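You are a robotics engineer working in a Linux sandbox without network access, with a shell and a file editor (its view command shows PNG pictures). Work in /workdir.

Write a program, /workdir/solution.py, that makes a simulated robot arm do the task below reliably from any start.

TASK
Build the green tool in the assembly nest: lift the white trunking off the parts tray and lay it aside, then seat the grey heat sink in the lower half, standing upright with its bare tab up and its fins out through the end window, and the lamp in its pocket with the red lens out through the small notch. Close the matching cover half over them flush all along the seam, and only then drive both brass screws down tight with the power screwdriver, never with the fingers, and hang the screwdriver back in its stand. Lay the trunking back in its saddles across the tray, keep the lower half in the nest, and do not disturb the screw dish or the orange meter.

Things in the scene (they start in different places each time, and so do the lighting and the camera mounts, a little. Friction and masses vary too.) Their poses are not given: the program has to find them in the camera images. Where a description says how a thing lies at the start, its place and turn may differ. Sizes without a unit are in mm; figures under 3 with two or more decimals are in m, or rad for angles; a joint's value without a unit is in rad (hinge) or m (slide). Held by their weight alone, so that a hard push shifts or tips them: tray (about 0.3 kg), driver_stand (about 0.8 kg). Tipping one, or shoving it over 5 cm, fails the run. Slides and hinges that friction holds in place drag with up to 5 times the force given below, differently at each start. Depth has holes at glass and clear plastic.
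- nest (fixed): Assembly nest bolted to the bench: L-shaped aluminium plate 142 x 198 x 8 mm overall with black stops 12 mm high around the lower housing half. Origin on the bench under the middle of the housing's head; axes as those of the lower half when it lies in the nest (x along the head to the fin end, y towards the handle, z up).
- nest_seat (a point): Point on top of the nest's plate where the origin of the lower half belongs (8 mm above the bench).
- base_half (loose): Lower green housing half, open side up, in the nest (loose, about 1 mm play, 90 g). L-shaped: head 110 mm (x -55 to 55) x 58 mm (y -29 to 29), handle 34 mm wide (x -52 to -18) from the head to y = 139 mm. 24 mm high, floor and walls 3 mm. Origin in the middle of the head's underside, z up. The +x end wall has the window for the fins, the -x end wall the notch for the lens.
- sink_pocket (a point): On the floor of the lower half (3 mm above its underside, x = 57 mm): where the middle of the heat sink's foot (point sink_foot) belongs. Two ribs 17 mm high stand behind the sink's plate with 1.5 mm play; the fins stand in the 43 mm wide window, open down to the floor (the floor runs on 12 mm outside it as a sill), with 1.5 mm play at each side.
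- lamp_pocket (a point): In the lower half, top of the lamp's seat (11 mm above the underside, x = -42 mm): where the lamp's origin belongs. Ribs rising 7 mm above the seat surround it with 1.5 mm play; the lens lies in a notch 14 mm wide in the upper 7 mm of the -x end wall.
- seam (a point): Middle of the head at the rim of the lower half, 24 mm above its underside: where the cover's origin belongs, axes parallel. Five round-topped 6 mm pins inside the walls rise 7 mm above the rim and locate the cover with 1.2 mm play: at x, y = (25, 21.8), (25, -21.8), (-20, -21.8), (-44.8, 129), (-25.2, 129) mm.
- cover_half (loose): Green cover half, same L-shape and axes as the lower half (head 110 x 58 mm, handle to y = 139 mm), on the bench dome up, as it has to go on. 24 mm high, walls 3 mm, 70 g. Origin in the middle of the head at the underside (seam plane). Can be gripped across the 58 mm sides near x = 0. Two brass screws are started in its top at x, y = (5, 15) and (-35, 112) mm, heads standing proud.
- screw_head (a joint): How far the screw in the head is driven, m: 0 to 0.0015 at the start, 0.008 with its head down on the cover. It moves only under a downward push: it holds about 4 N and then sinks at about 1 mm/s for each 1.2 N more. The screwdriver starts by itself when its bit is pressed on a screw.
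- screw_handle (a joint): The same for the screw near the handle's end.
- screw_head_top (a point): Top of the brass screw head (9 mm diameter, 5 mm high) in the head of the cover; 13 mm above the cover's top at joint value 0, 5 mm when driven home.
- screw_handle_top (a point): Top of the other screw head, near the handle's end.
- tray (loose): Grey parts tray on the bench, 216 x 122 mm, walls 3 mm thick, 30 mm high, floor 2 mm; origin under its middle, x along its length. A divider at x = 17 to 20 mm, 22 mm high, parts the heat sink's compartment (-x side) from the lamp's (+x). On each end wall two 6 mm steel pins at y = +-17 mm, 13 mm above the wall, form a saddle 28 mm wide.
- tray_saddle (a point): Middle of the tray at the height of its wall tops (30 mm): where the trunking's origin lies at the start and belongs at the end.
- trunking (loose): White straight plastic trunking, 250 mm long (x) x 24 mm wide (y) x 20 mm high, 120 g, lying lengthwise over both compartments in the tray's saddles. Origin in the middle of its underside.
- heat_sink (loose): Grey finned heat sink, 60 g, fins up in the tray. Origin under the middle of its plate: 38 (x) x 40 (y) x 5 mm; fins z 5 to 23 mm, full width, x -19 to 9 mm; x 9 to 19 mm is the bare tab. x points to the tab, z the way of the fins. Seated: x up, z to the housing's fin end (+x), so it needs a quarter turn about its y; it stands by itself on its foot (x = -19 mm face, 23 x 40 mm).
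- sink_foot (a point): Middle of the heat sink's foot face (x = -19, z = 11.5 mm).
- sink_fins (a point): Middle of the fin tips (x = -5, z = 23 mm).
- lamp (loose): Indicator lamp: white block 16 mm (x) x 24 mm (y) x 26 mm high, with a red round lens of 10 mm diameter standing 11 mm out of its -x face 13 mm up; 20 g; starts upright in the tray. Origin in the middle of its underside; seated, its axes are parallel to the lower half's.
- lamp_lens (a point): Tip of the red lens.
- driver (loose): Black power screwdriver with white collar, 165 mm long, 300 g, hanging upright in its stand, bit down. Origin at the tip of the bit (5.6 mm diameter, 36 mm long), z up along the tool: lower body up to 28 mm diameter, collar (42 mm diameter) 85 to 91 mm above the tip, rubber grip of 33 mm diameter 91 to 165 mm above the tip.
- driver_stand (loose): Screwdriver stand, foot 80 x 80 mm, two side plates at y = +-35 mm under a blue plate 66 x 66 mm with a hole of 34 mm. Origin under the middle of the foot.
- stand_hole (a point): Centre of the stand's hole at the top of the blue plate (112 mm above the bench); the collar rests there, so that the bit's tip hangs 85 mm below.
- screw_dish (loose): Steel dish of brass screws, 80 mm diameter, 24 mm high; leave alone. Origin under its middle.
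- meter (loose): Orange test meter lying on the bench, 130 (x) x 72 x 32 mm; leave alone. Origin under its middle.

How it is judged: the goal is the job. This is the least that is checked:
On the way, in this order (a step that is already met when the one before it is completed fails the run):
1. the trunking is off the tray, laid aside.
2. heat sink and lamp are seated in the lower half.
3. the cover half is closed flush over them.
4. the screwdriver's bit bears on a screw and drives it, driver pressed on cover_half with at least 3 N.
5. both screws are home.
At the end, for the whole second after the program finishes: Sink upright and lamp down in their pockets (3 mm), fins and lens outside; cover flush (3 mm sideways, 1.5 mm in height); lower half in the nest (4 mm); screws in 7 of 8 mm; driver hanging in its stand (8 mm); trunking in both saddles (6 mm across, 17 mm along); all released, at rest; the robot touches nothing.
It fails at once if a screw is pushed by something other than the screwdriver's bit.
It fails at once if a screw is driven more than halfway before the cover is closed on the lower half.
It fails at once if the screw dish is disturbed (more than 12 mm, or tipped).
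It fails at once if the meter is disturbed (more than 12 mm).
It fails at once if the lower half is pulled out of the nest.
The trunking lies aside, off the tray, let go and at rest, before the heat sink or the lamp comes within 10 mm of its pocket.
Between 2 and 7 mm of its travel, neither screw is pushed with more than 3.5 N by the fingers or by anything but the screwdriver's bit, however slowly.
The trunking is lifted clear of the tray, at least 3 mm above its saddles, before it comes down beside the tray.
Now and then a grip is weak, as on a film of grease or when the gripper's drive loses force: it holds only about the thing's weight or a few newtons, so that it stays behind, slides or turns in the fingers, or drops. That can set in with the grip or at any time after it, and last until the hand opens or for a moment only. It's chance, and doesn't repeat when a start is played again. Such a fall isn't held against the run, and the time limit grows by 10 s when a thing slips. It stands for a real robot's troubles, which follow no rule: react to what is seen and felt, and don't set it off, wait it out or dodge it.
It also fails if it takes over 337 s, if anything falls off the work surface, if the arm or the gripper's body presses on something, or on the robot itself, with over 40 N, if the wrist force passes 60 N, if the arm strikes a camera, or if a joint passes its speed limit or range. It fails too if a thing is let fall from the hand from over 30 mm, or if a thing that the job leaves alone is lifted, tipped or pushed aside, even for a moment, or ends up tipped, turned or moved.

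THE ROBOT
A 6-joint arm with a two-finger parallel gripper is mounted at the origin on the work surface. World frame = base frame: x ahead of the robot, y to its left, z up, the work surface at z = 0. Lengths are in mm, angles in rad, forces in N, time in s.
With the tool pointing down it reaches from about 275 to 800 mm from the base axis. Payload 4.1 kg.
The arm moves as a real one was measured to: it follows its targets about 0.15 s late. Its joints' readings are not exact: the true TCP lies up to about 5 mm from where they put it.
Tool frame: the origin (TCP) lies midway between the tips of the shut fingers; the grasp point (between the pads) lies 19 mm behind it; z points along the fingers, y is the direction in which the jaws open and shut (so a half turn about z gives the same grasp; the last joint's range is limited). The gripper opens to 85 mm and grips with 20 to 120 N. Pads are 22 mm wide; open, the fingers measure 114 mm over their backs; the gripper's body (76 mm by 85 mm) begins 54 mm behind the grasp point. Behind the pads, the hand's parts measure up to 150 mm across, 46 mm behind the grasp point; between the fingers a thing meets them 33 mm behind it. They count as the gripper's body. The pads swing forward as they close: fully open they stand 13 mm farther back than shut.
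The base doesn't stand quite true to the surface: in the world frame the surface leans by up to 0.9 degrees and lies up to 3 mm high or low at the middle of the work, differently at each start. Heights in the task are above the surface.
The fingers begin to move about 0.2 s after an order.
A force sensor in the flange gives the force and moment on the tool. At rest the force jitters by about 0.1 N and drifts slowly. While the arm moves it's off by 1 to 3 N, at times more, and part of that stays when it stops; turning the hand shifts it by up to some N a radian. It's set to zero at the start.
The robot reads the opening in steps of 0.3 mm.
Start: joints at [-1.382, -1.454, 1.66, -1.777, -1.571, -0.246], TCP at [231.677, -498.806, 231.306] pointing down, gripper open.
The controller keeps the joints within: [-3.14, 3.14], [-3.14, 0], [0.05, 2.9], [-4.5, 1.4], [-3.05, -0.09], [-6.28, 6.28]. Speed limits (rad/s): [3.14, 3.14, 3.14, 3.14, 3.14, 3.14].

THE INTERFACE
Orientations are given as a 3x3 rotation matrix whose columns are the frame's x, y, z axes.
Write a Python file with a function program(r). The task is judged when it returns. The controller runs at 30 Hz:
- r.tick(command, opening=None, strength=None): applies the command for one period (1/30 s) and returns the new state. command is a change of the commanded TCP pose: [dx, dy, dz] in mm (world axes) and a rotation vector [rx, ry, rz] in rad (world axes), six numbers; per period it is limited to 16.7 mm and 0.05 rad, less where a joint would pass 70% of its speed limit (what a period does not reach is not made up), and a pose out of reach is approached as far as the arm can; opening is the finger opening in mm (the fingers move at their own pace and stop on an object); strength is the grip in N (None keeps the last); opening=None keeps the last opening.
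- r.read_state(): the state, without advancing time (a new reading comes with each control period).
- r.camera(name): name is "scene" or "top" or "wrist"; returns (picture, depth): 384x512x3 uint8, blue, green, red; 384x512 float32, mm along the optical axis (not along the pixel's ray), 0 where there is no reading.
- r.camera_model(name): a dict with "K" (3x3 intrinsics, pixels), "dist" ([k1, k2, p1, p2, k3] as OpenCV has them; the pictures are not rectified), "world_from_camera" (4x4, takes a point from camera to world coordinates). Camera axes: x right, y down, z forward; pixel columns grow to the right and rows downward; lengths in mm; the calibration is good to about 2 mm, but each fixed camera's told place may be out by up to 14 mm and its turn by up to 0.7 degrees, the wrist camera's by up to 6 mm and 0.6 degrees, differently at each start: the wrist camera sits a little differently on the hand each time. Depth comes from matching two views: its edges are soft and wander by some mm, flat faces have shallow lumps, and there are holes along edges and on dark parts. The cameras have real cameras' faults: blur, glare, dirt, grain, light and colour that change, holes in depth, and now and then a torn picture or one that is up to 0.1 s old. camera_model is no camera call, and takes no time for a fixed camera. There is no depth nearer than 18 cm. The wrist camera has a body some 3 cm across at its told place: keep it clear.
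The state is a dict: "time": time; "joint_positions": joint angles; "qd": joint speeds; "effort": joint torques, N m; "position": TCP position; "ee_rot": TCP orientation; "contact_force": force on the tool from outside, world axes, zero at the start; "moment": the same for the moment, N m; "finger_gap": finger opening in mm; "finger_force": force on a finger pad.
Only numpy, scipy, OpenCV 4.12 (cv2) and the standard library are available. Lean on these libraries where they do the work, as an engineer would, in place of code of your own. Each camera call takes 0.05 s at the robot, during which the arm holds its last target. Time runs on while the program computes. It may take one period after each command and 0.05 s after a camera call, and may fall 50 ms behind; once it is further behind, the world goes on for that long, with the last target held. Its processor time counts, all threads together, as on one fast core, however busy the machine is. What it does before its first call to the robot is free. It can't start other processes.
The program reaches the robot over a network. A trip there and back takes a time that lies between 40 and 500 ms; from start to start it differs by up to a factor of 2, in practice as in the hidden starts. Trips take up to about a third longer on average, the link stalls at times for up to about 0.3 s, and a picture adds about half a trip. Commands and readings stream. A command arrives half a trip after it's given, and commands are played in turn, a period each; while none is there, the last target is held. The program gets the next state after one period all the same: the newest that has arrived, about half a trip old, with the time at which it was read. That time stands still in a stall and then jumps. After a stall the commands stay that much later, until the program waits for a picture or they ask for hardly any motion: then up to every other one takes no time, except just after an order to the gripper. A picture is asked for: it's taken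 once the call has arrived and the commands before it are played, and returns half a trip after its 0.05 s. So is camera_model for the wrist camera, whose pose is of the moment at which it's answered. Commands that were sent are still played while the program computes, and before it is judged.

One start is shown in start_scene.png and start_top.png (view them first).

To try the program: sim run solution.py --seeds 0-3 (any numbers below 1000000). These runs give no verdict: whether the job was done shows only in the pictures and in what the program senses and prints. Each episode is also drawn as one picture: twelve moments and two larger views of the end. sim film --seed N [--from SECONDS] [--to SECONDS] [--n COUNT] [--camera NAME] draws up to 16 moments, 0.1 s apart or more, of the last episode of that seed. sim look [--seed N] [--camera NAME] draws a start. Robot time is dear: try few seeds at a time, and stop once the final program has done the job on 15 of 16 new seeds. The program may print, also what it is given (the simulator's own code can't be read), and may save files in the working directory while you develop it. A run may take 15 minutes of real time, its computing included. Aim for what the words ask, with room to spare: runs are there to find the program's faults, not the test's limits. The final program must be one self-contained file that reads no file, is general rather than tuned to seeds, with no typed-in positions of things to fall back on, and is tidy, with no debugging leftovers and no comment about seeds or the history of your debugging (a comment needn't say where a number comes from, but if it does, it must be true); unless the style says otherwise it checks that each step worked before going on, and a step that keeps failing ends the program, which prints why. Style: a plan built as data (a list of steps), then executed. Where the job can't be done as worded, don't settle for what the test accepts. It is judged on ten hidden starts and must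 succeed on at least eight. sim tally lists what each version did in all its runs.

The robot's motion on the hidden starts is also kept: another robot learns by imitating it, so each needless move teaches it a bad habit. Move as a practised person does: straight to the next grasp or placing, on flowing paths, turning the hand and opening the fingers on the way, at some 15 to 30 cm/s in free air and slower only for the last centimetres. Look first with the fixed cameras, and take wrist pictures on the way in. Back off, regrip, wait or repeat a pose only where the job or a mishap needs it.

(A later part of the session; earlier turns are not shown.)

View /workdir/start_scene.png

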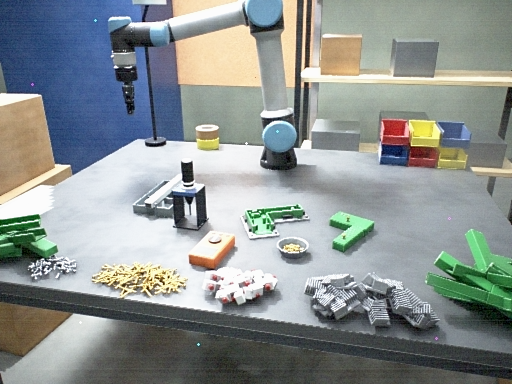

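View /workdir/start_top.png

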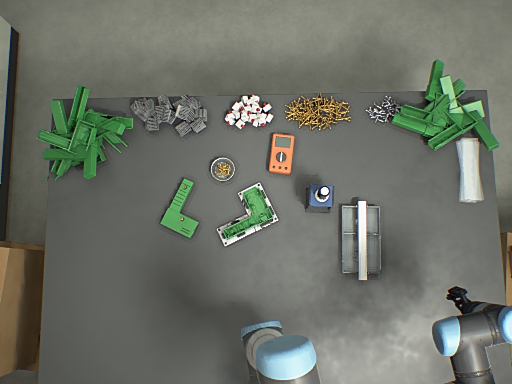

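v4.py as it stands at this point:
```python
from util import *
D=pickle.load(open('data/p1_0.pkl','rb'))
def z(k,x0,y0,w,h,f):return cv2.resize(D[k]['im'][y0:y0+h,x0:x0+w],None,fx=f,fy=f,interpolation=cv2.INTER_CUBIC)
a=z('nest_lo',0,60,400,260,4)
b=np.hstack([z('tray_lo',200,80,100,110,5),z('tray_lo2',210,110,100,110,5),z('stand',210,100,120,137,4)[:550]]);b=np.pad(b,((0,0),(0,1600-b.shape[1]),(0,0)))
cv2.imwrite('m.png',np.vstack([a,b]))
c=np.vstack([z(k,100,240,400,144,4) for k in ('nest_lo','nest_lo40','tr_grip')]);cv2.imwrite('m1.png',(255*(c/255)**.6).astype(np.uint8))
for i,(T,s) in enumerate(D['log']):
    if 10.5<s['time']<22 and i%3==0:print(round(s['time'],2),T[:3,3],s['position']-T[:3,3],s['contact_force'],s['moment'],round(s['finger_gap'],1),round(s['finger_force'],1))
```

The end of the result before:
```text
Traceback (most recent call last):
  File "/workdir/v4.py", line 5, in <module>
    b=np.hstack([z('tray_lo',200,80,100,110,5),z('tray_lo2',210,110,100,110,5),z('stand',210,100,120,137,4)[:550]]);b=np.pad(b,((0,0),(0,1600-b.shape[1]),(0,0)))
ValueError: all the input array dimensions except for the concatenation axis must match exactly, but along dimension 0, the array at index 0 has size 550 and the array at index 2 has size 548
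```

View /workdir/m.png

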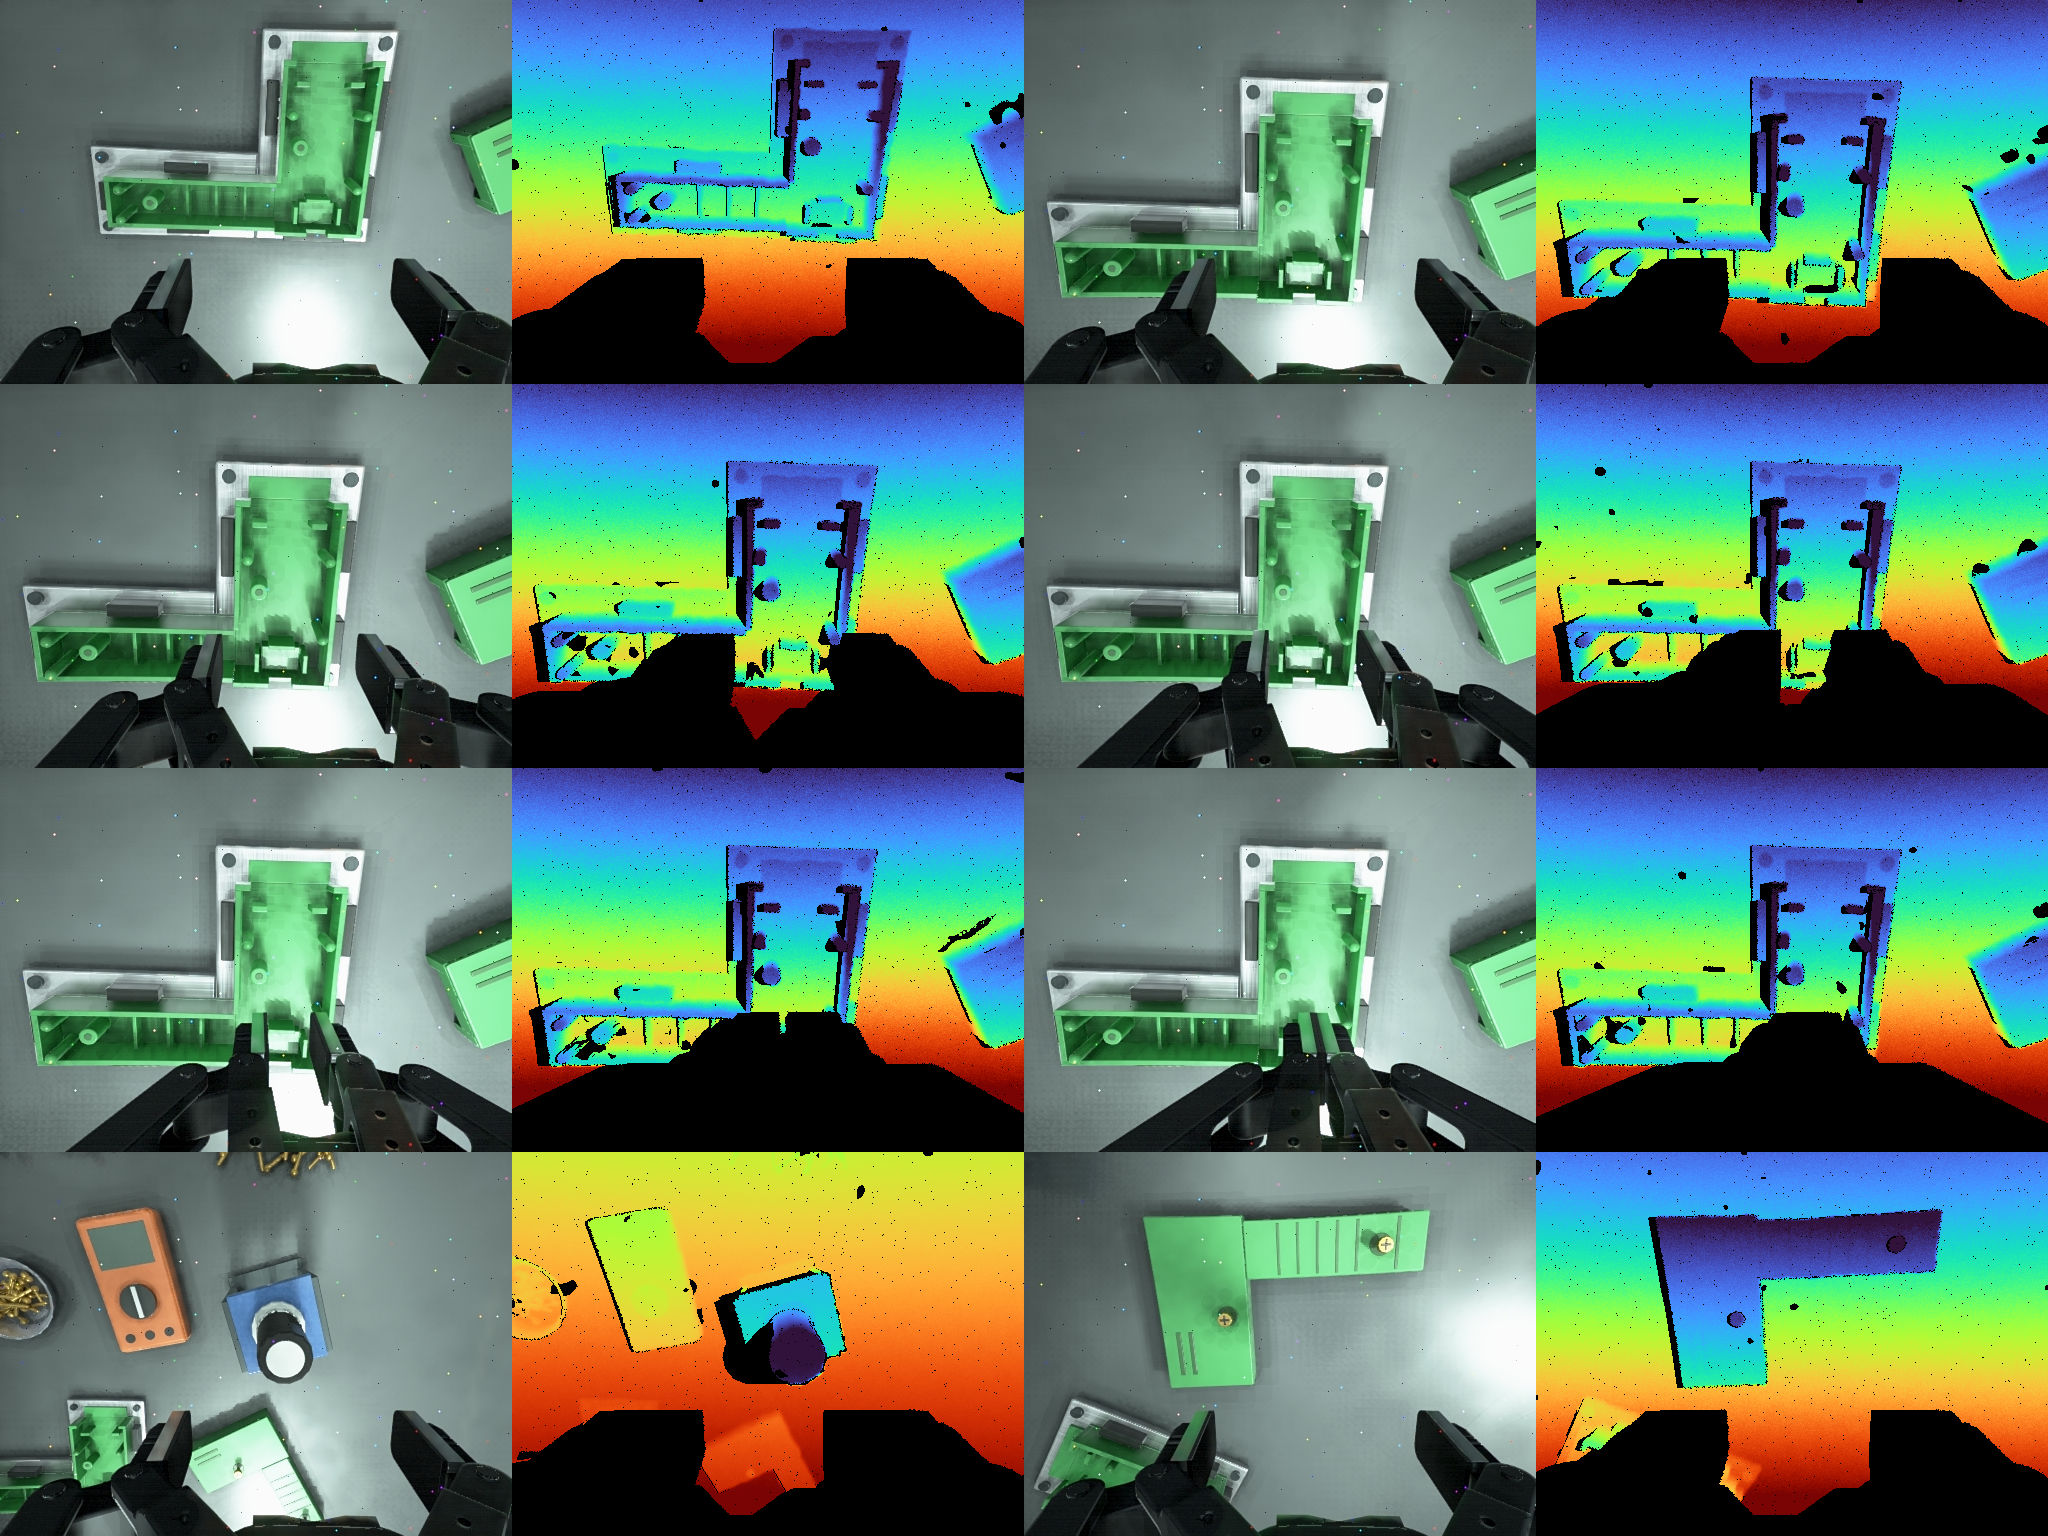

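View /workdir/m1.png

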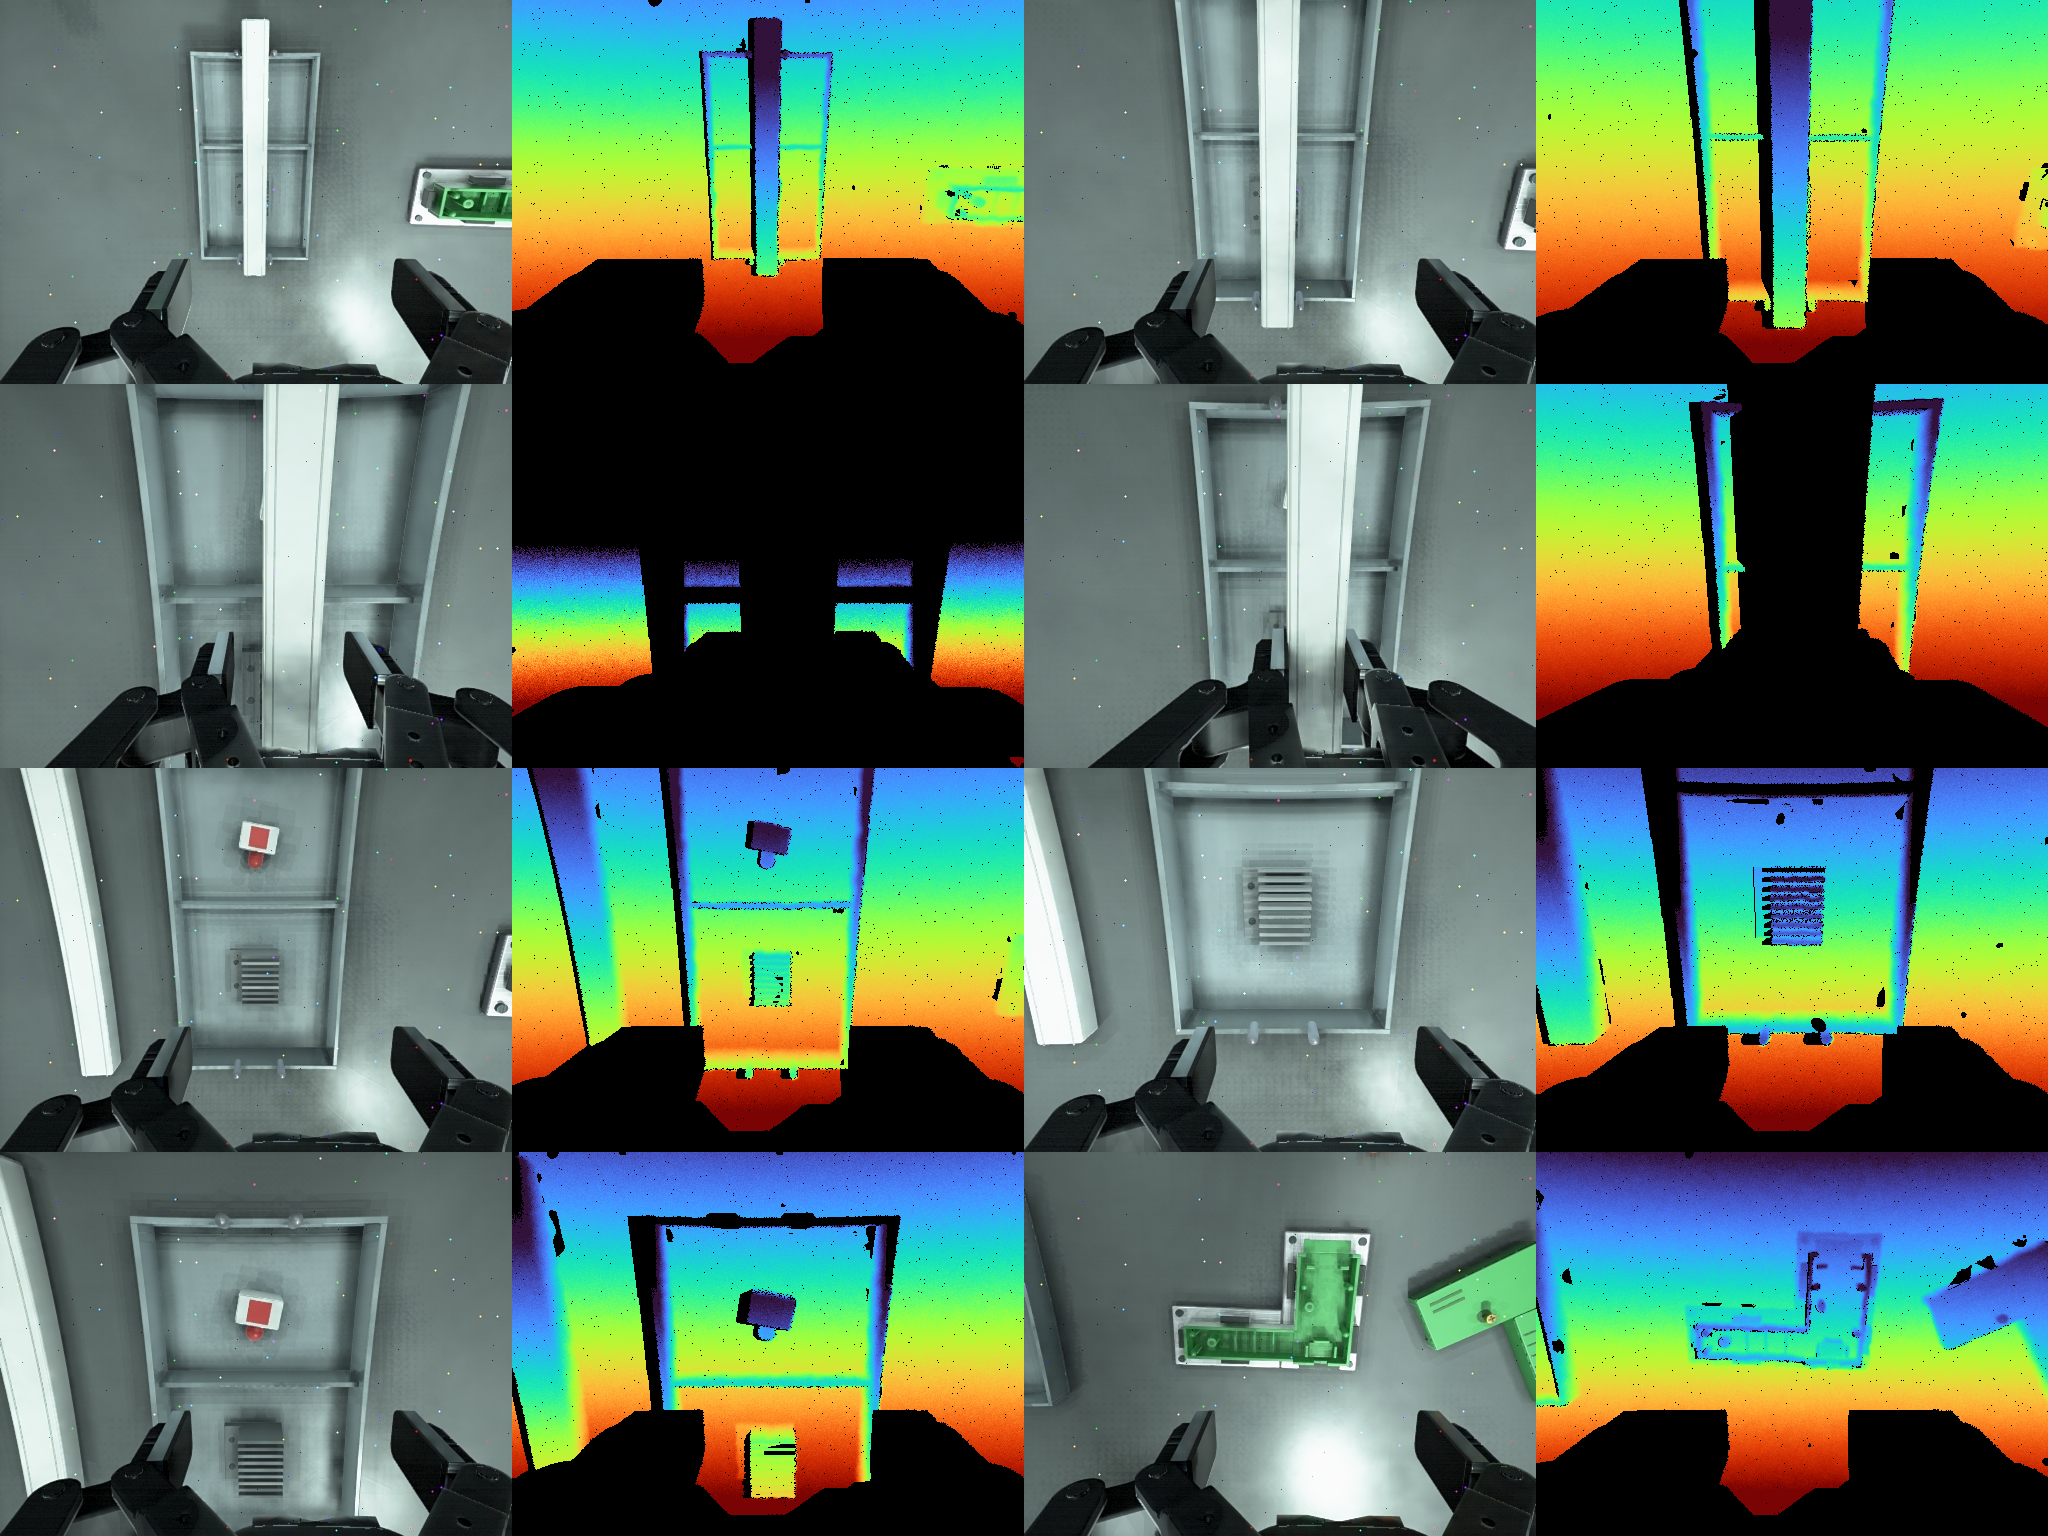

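```bash
cd /workdir; sed -i 's/120,137,4/120,138,4/' v4.py; python3 v4.py
```

```text
10.87 [520.025 375.064  35.696] [-0.004  0.     0.013] [ 3.353 -0.836  0.721] [-0.018 -0.111  0.031] 50.0 0.0
10.97 [520.025 375.064  35.696] [-0.002  0.001  0.004] [ 3.576 -1.156  0.199] [-0.02  -0.111  0.033] 50.0 0.0
11.07 [520.025 375.064  35.696] [-0.011  0.006 -0.005] [ 3.889 -0.94   0.618] [-0.021 -0.109  0.036] 50.0 0.0
11.18 [520.025 375.064  35.696] [-0.003  0.001 -0.004] [ 3.796 -0.934  0.49 ] [-0.013 -0.116  0.041] 50.0 0.0
11.27 [520.025 375.064  35.696] [-0.008  0.007 -0.004] [ 3.9   -0.958  0.437] [-0.009 -0.113  0.036] 39.3 0.0
11.38 [520.025 375.064  35.696] [-0.001  0.005 -0.003] [-0.096 -3.137 15.518] [-0.551  0.85  -0.117] 23.2 33.5
11.47 [520.025 375.064  35.696] [0.085 0.039 0.138] [ 3.466 -1.025  2.274] [ 0.005 -0.109  0.034] 23.2 40.3
11.57 [520.025 375.064  35.696] [0.085 0.047 0.139] [ 3.598 -1.026  1.832] [-0.001 -0.1    0.028] 23.2 40.3
11.68 [520.025 375.064  35.696] [0.086 0.055 0.144] [ 3.556 -1.022  1.87 ] [ 0.008 -0.103  0.031] 23.2 40.3
11.78 [520.025 375.064  35.696] [0.082 0.05  0.139] [ 3.575 -0.856  1.515] [ 0.008 -0.103  0.03 ] 23.2 40.3
11.87 [520.025 375.064  35.696] [0.082 0.045 0.138] [ 3.817 -0.744  1.831] [ 0.009 -0.102  0.033] 23.2 40.3
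11.97 [520.025 375.064  35.696] [0.078 0.044 0.126] [ 3.999 -0.823  1.505] [ 0.003 -0.101  0.025] 23.2 40.3
12.07 [520.025 375.064  35.696] [0.082 0.054 0.146] [ 3.728 -0.483  1.884] [-0.001 -0.105  0.029] 23.2 40.3
12.18 [520.025 375.064  35.696] [0.085 0.047 0.139] [ 3.636 -0.703  2.033] [ 0.007 -0.111  0.023] 23.2 40.3
12.28 [520.025 375.064  35.696] [0.086 0.044 0.139] [ 3.762 -0.87   1.814] [-0.001 -0.104  0.026] 23.2 40.3
12.65 [520.025 375.064  36.085] [ 0.085  0.043 -0.257] [ 3.885 -0.619  1.88 ] [ 0.006 -0.106  0.033] 23.2 40.3
12.74 [520.025 375.064  41.705] [ 0.083  0.042 -5.872] [ 3.775 -0.975  1.668] [ 0.006 -0.11   0.031] 23.2 40.3
12.85 [520.025 375.064  52.748] [  0.021   0.015 -16.849] [ 3.516 -0.856 -0.673] [-0.006 -0.123  0.033] 23.2 40.1
12.94 [520.025 375.064  66.549] [ -0.202  -0.095 -28.97 ] [ 3.122 -1.502 -1.865] [-0.015 -0.095  0.034] 23.2 40.0
13.04 [520.025 375.064  79.784] [ -0.223  -0.104 -35.687] [ 4.144 -1.338 -2.034] [-0.019 -0.119  0.038] 23.2 40.0
13.14 [520.025 375.064  89.261] [ -0.11   -0.055 -34.307] [ 3.968 -0.829 -1.706] [-0.007 -0.109  0.029] 23.2 40.0
13.25 [520.025 375.064  92.696] [ -0.006   0.008 -24.343] [ 4.02  -0.684 -1.413] [-0.022 -0.131  0.037] 23.2 40.0
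13.34 [520.025 375.064  92.696] [  0.081   0.049 -13.462] [ 2.163 -0.344 -0.072] [-0.024 -0.113  0.031] 23.2 40.0
13.44 [520.025 375.064  92.696] [ 0.13   0.067 -4.962] [ 4.265 -0.711 -0.217] [-0.004 -0.118  0.035] 23.2 40.0
13.54 [520.025 375.064  92.696] [ 0.069  0.044 -1.375] [ 3.933 -1.255 -1.694] [-0.02  -0.107  0.034] 23.2 40.0
13.94 [520.025 378.711  92.696] [-0.077 -3.676 -0.141] [ 4.033 -1.206 -1.414] [-0.013 -0.119  0.038] 23.2 40.0
14.04 [520.025 389.245  92.696] [ -0.075 -14.195  -0.138] [ 4.179 -0.575 -1.381] [-0.028 -0.123  0.035] 23.2 40.0
14.14 [520.025 405.482  92.696] [ -0.067 -29.155  -0.133] [ 4.367 -1.388 -1.318] [-0.113 -0.117  0.042] 23.2 40.0
14.24 [520.025 425.6    92.696] [  0.016 -43.426  -0.097] [ 3.982 -2.457 -1.488] [-0.132 -0.124  0.044] 23.2 40.0
14.34 [520.025 447.341  92.696] [  0.095 -53.682  -0.09 ] [ 2.698 -2.589 -1.901] [-0.082 -0.103  0.044] 23.2 40.0
14.43 [520.025 468.266  92.696] [  0.177 -60.464  -0.046] [ 4.512 -3.2   -0.275] [-0.118 -0.123  0.045] 23.2 40.0
14.54 [520.025 486.026  92.696] [  0.282 -57.352  -0.012] [ 3.024 -2.386 -0.303] [-0.077 -0.107  0.041] 23.2 40.0
14.64 [520.025 498.627  92.696] [  0.306 -49.048  -0.01 ] [ 3.645 -1.194 -1.13 ] [-0.016 -0.109  0.044] 23.2 40.0
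14.74 [520.025 504.655  92.696] [  0.249 -35.177  -0.046] [ 3.173 -2.003 -1.713] [ 0.017 -0.11   0.047] 23.2 40.0
14.84 [520.025 505.064  91.12 ] [  0.119 -18.975   1.464] [ 4.434 -0.838 -1.003] [ 0.077 -0.113  0.041] 23.2 40.0
14.93 [520.025 505.064  83.193] [-0.014 -8.251  9.326] [ 3.715 -0.966 -1.364] [ 0.087 -0.118  0.045] 23.2 40.0
15.03 [520.025 505.064  69.951] [-0.093 -2.416 22.303] [ 3.841 -1.256 -0.94 ] [ 0.03  -0.115  0.042] 23.2 40.0
15.14 [520.025 505.064  53.788] [ 0.012 -0.491 35.018] [ 4.35  -1.213 -1.251] [-0.017 -0.118  0.043] 23.2 40.0
15.24 [520.025 505.064  37.625] [ 0.078 -0.051 42.605] [ 4.154 -2.12  -0.456] [-0.025 -0.117  0.036] 23.2 40.0
15.34 [520.025 505.064  24.384] [ 0.113  0.06  42.728] [ 4.995 -1.84  -0.255] [-0.018 -0.108  0.034] 23.2 40.0
15.43 [520.025 505.064  16.457] [ 0.081  0.05  36.421] [ 3.852 -1.433 -0.428] [-0.03  -0.116  0.044] 23.2 40.0
15.54 [520.025 505.064  14.881] [-0.013 -0.003 21.574] [ 3.861 -2.407 -1.299] [-0.029 -0.112  0.043] 23.2 40.0
15.63 [520.025 505.064  14.881] [-0.115 -0.081 10.432] [ 3.553 -1.798 -1.159] [-0.026 -0.107  0.045] 23.2 40.0
15.74 [520.025 505.064  14.881] [-0.202 -0.142  2.759] [ 3.574 -1.45  -1.94 ] [-0.016 -0.104  0.035] 23.2 40.0
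15.84 [520.025 505.064  14.881] [-0.167 -0.115  0.523] [ 2.89  -1.195 -0.605] [-0.024 -0.095  0.038] 23.2 40.0
15.94 [520.025 505.064  14.881] [-0.107 -0.069  0.005] [ 3.607 -1.571 -0.285] [-0.023 -0.101  0.029] 23.2 40.0
16.04 [520.025 505.064  14.781] [-0.085 -0.05  -0.006] [ 3.543 -1.277 -0.485] [-0.029 -0.102  0.033] 23.2 40.0
16.13 [520.025 505.064  14.481] [-0.079 -0.046  0.263] [ 3.516 -1.442 -0.365] [-0.023 -0.099  0.039] 23.2 40.0
16.24 [520.025 505.064  14.181] [-0.075 -0.043  0.543] [ 3.312 -1.155 -0.398] [-0.028 -0.093  0.036] 23.2 40.0
16.34 [520.025 505.064  13.881] [-0.072 -0.042  0.675] [ 3.307 -1.514 -0.724] [-0.025 -0.095  0.035] 23.2 40.0
16.43 [520.025 505.064  13.581] [-0.077 -0.049  0.724] [ 3.392 -1.476 -0.44 ] [-0.032 -0.091  0.044] 23.2 40.0
16.54 [520.025 505.064  13.281] [-0.08  -0.047  0.715] [ 3.617 -1.484 -0.551] [-0.025 -0.104  0.033] 23.2 40.0
16.64 [520.025 505.064  12.981] [-0.077 -0.045  0.714] [ 4.015 -1.634 -0.504] [-0.022 -0.102  0.037] 23.2 40.0
16.73 [520.025 505.064  12.681] [-0.075 -0.044  0.748] [ 3.523 -1.107 -0.522] [-0.023 -0.103  0.036] 23.2 40.0
16.84 [520.025 505.064  12.381] [-0.081 -0.047  0.711] [ 3.472 -1.346 -0.64 ] [-0.029 -0.102  0.039] 23.2 40.0
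16.93 [520.025 505.064  12.081] [-0.081 -0.047  0.741] [ 3.773 -1.443 -0.301] [-0.028 -0.092  0.04 ] 23.2 40.0
17.03 [520.025 505.064  11.781] [-0.083 -0.049  0.735] [ 3.782 -1.499 -0.349] [-0.027 -0.097  0.032] 23.2 40.0
17.13 [520.025 505.064  11.481] [-0.08  -0.047  0.743] [ 3.405 -1.599 -0.487] [-0.025 -0.092  0.037] 23.2 40.0
17.24 [520.025 505.064  11.181] [-0.081 -0.048  0.711] [ 3.825 -1.442 -0.43 ] [-0.025 -0.1    0.033] 23.2 40.0
17.33 [520.025 505.064  10.881] [-0.081 -0.048  0.737] [ 3.4   -1.178 -0.775] [-0.018 -0.091  0.038] 23.2 40.0
17.44 [520.025 505.064  10.581] [-0.081 -0.052  0.71 ] [ 3.644 -1.147 -0.587] [-0.029 -0.101  0.036] 23.2 40.0
17.54 [520.025 505.064  10.281] [-0.089 -0.042  0.716] [ 3.668 -1.171 -0.537] [-0.014 -0.105  0.036] 23.2 40.0
17.63 [520.025 505.064   9.981] [-0.088 -0.042  0.735] [ 3.975 -1.42  -0.581] [-0.02  -0.108  0.041] 23.2 40.0
17.73 [520.025 505.064   9.681] [-0.079 -0.046  0.743] [ 4.31  -1.106 -0.399] [-0.012 -0.107  0.038] 23.2 40.0
17.84 [520.025 505.064   9.381] [-0.084 -0.05   0.714] [ 3.735 -1.085 -0.513] [-0.017 -0.117  0.034] 23.2 40.0
17.94 [520.025 505.064   9.081] [-0.085 -0.05   0.706] [ 3.819 -0.867 -0.84 ] [-0.011 -0.113  0.042] 23.2 40.0
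18.04 [520.025 505.064   8.781] [-0.083 -0.049  0.714] [ 4.    -1.358 -0.433] [-0.02  -0.118  0.038] 23.2 40.0
18.13 [520.025 505.064   8.481] [-0.079 -0.046  0.745] [ 4.098 -1.225 -0.61 ] [-0.02  -0.123  0.042] 23.2 40.0
18.24 [520.025 505.064   8.181] [-0.082 -0.048  0.713] [ 4.091 -1.477 -0.587] [-0.025 -0.111  0.044] 23.2 40.0
18.34 [520.025 505.064   7.881] [-0.077 -0.045  0.723] [ 4.286 -1.627 -0.629] [-0.037 -0.12   0.043] 23.2 40.0
18.43 [520.025 505.064   7.581] [-0.082 -0.049  0.739] [ 4.071 -1.498 -0.786] [-0.03  -0.121  0.044] 23.2 40.0
18.53 [520.025 505.064   7.281] [-0.082 -0.048  0.739] [ 4.573 -1.8   -0.539] [-0.032 -0.124  0.038] 23.2 40.0
18.64 [520.025 505.064   6.981] [-0.083 -0.038  0.722] [ 4.162 -1.69  -0.92 ] [-0.03  -0.119  0.044] 23.2 40.0
18.74 [520.025 505.064   6.681] [-0.087 -0.041  0.712] [ 4.091 -1.354 -1.05 ] [-0.035 -0.11   0.043] 23.2 40.0
18.84 [520.025 505.064   6.381] [-0.09  -0.047  0.707] [ 3.727 -1.344 -0.775] [-0.025 -0.106  0.039] 23.2 40.0
18.94 [520.025 505.064   6.081] [-0.078 -0.05   0.721] [ 3.775 -1.837 -0.394] [-0.03  -0.101  0.045] 23.2 40.0
19.04 [520.025 505.064   5.781] [-0.082 -0.048  0.712] [ 3.833 -1.592 -0.315] [-0.035 -0.1    0.042] 23.2 40.0
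19.13 [520.025 505.064   5.481] [-0.079 -0.046  0.743] [ 3.661 -1.307 -1.318] [-0.027 -0.111  0.034] 23.2 40.0
19.23 [520.025 505.064   5.181] [-0.065 -0.027  0.825] [ 3.179 -1.69   1.373] [-0.17   0.108  0.048] 23.2 40.9
19.34 [520.025 505.064   4.981] [0.019 0.039 0.968] [ 2.114 -2.845  4.659] [-0.337  0.38   0.058] 23.2 41.7
19.43 [520.025 505.064   4.981] [0.084 0.096 0.928] [ 1.751 -3.487  7.121] [-0.496  0.616  0.059] 23.2 42.4
19.53 [520.025 505.064   4.981] [0.142 0.155 0.887] [ 0.395 -4.036  9.864] [-0.656  0.857  0.049] 23.2 43.1
19.63 [520.025 505.064   4.981] [0.175 0.173 0.878] [ 0.431 -4.405 10.382] [-0.7    0.931  0.056] 23.2 43.2
19.73 [520.025 505.064   4.981] [0.184 0.179 0.879] [ 0.223 -4.122 10.633] [-0.736  0.965  0.056] 23.2 43.3
19.83 [520.025 505.064   4.981] [0.182 0.178 0.875] [ 0.08  -4.349 10.803] [-0.747  0.973  0.063] 23.2 43.3
19.93 [520.025 505.064   4.981] [0.191 0.18  0.885] [-0.084 -4.141 10.587] [-0.749  0.986  0.058] 23.2 43.3
20.03 [520.025 505.064   4.981] [0.179 0.186 0.876] [ 0.255 -4.269 10.664] [-0.749  0.979  0.062] 23.2 43.3
20.14 [520.025 505.064   4.981] [0.18  0.187 0.884] [ 0.4   -3.901 10.768] [-0.744  0.981  0.055] 23.2 43.3
20.24 [520.025 505.064   4.981] [0.176 0.184 0.879] [-0.126 -4.231 10.104] [-0.748  0.981  0.057] 23.2 43.3
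20.34 [520.025 505.064   4.981] [0.186 0.181 0.884] [ 0.007 -4.22  10.473] [-0.751  0.982  0.055] 23.2 43.3
20.44 [520.025 505.064   4.981] [0.182 0.184 0.884] [-0.013 -3.766 10.704] [-0.744  0.973  0.058] 23.2 43.3
20.54 [520.025 505.064   4.981] [0.182 0.178 0.879] [-0.082 -4.321 10.613] [-0.745  0.979  0.059] 23.2 43.3
20.64 [520.025 505.064   4.981] [0.186 0.181 0.884] [ 0.293 -4.039 10.604] [-0.743  0.981  0.05 ] 23.2 43.3
20.74 [520.025 505.064   4.981] [0.086 0.037 0.294] [ 3.332 -1.373  0.524] [-0.028 -0.098  0.033] 33.9 0.0
20.83 [520.025 505.064   4.981] [-0.    -0.004  0.025] [ 3.644 -1.446  0.675] [-0.031 -0.111  0.031] 47.6 0.0
20.93 [520.025 505.064   4.981] [0.001 0.003 0.007] [ 3.639 -1.346  0.626] [-0.022 -0.112  0.036] 59.8 0.0
21.03 [520.025 505.064   4.981] [-0.     0.002 -0.001] [ 3.447 -1.264  0.834] [-0.025 -0.109  0.033] 60.1 0.0
21.14 [520.025 505.064   4.981] [-0.003  0.    -0.003] [ 3.655 -1.461  0.691] [-0.028 -0.109  0.039] 60.1 0.0
21.24 [520.025 505.064   4.981] [-0.005 -0.001 -0.007] [ 3.672 -1.166  0.708] [-0.025 -0.109  0.035] 60.1 0.0
21.33 [520.025 505.064   5.366] [-0.009  0.006 -0.388] [ 3.34  -1.338  0.529] [-0.024 -0.113  0.039] 60.1 0.0
21.43 [520.025 505.064  11.024] [-0.011  0.009 -6.046] [ 3.393 -1.493  0.762] [-0.029 -0.114  0.036] 60.1 0.0
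21.54 [520.025 505.064  22.695] [ -0.022  -0.009 -17.65 ] [ 3.444 -1.388  0.247] [-0.024 -0.112  0.031] 60.1 0.0
21.64 [520.025 505.064  38.74 ] [ -0.117  -0.082 -31.795] [ 3.548 -1.093 -0.581] [-0.013 -0.113  0.027] 60.1 0.0
21.73 [520.025 505.064  56.906] [ -0.154  -0.106 -44.024] [ 3.296 -1.339 -1.715] [-0.023 -0.128  0.04 ] 69.2 0.0
21.83 [520.025 505.064  74.641] [ -0.09   -0.068 -50.216] [ 2.854 -0.41  -1.308] [-0.002 -0.115  0.024] 82.7 0.0
21.94 [520.025 505.064  89.454] [  0.03    0.016 -48.06 ] [ 3.208 -1.251  0.51 ] [-0.019 -0.131  0.041] 85.1 0.0
```

View /workdir/m.png

View /workdir/m1.png

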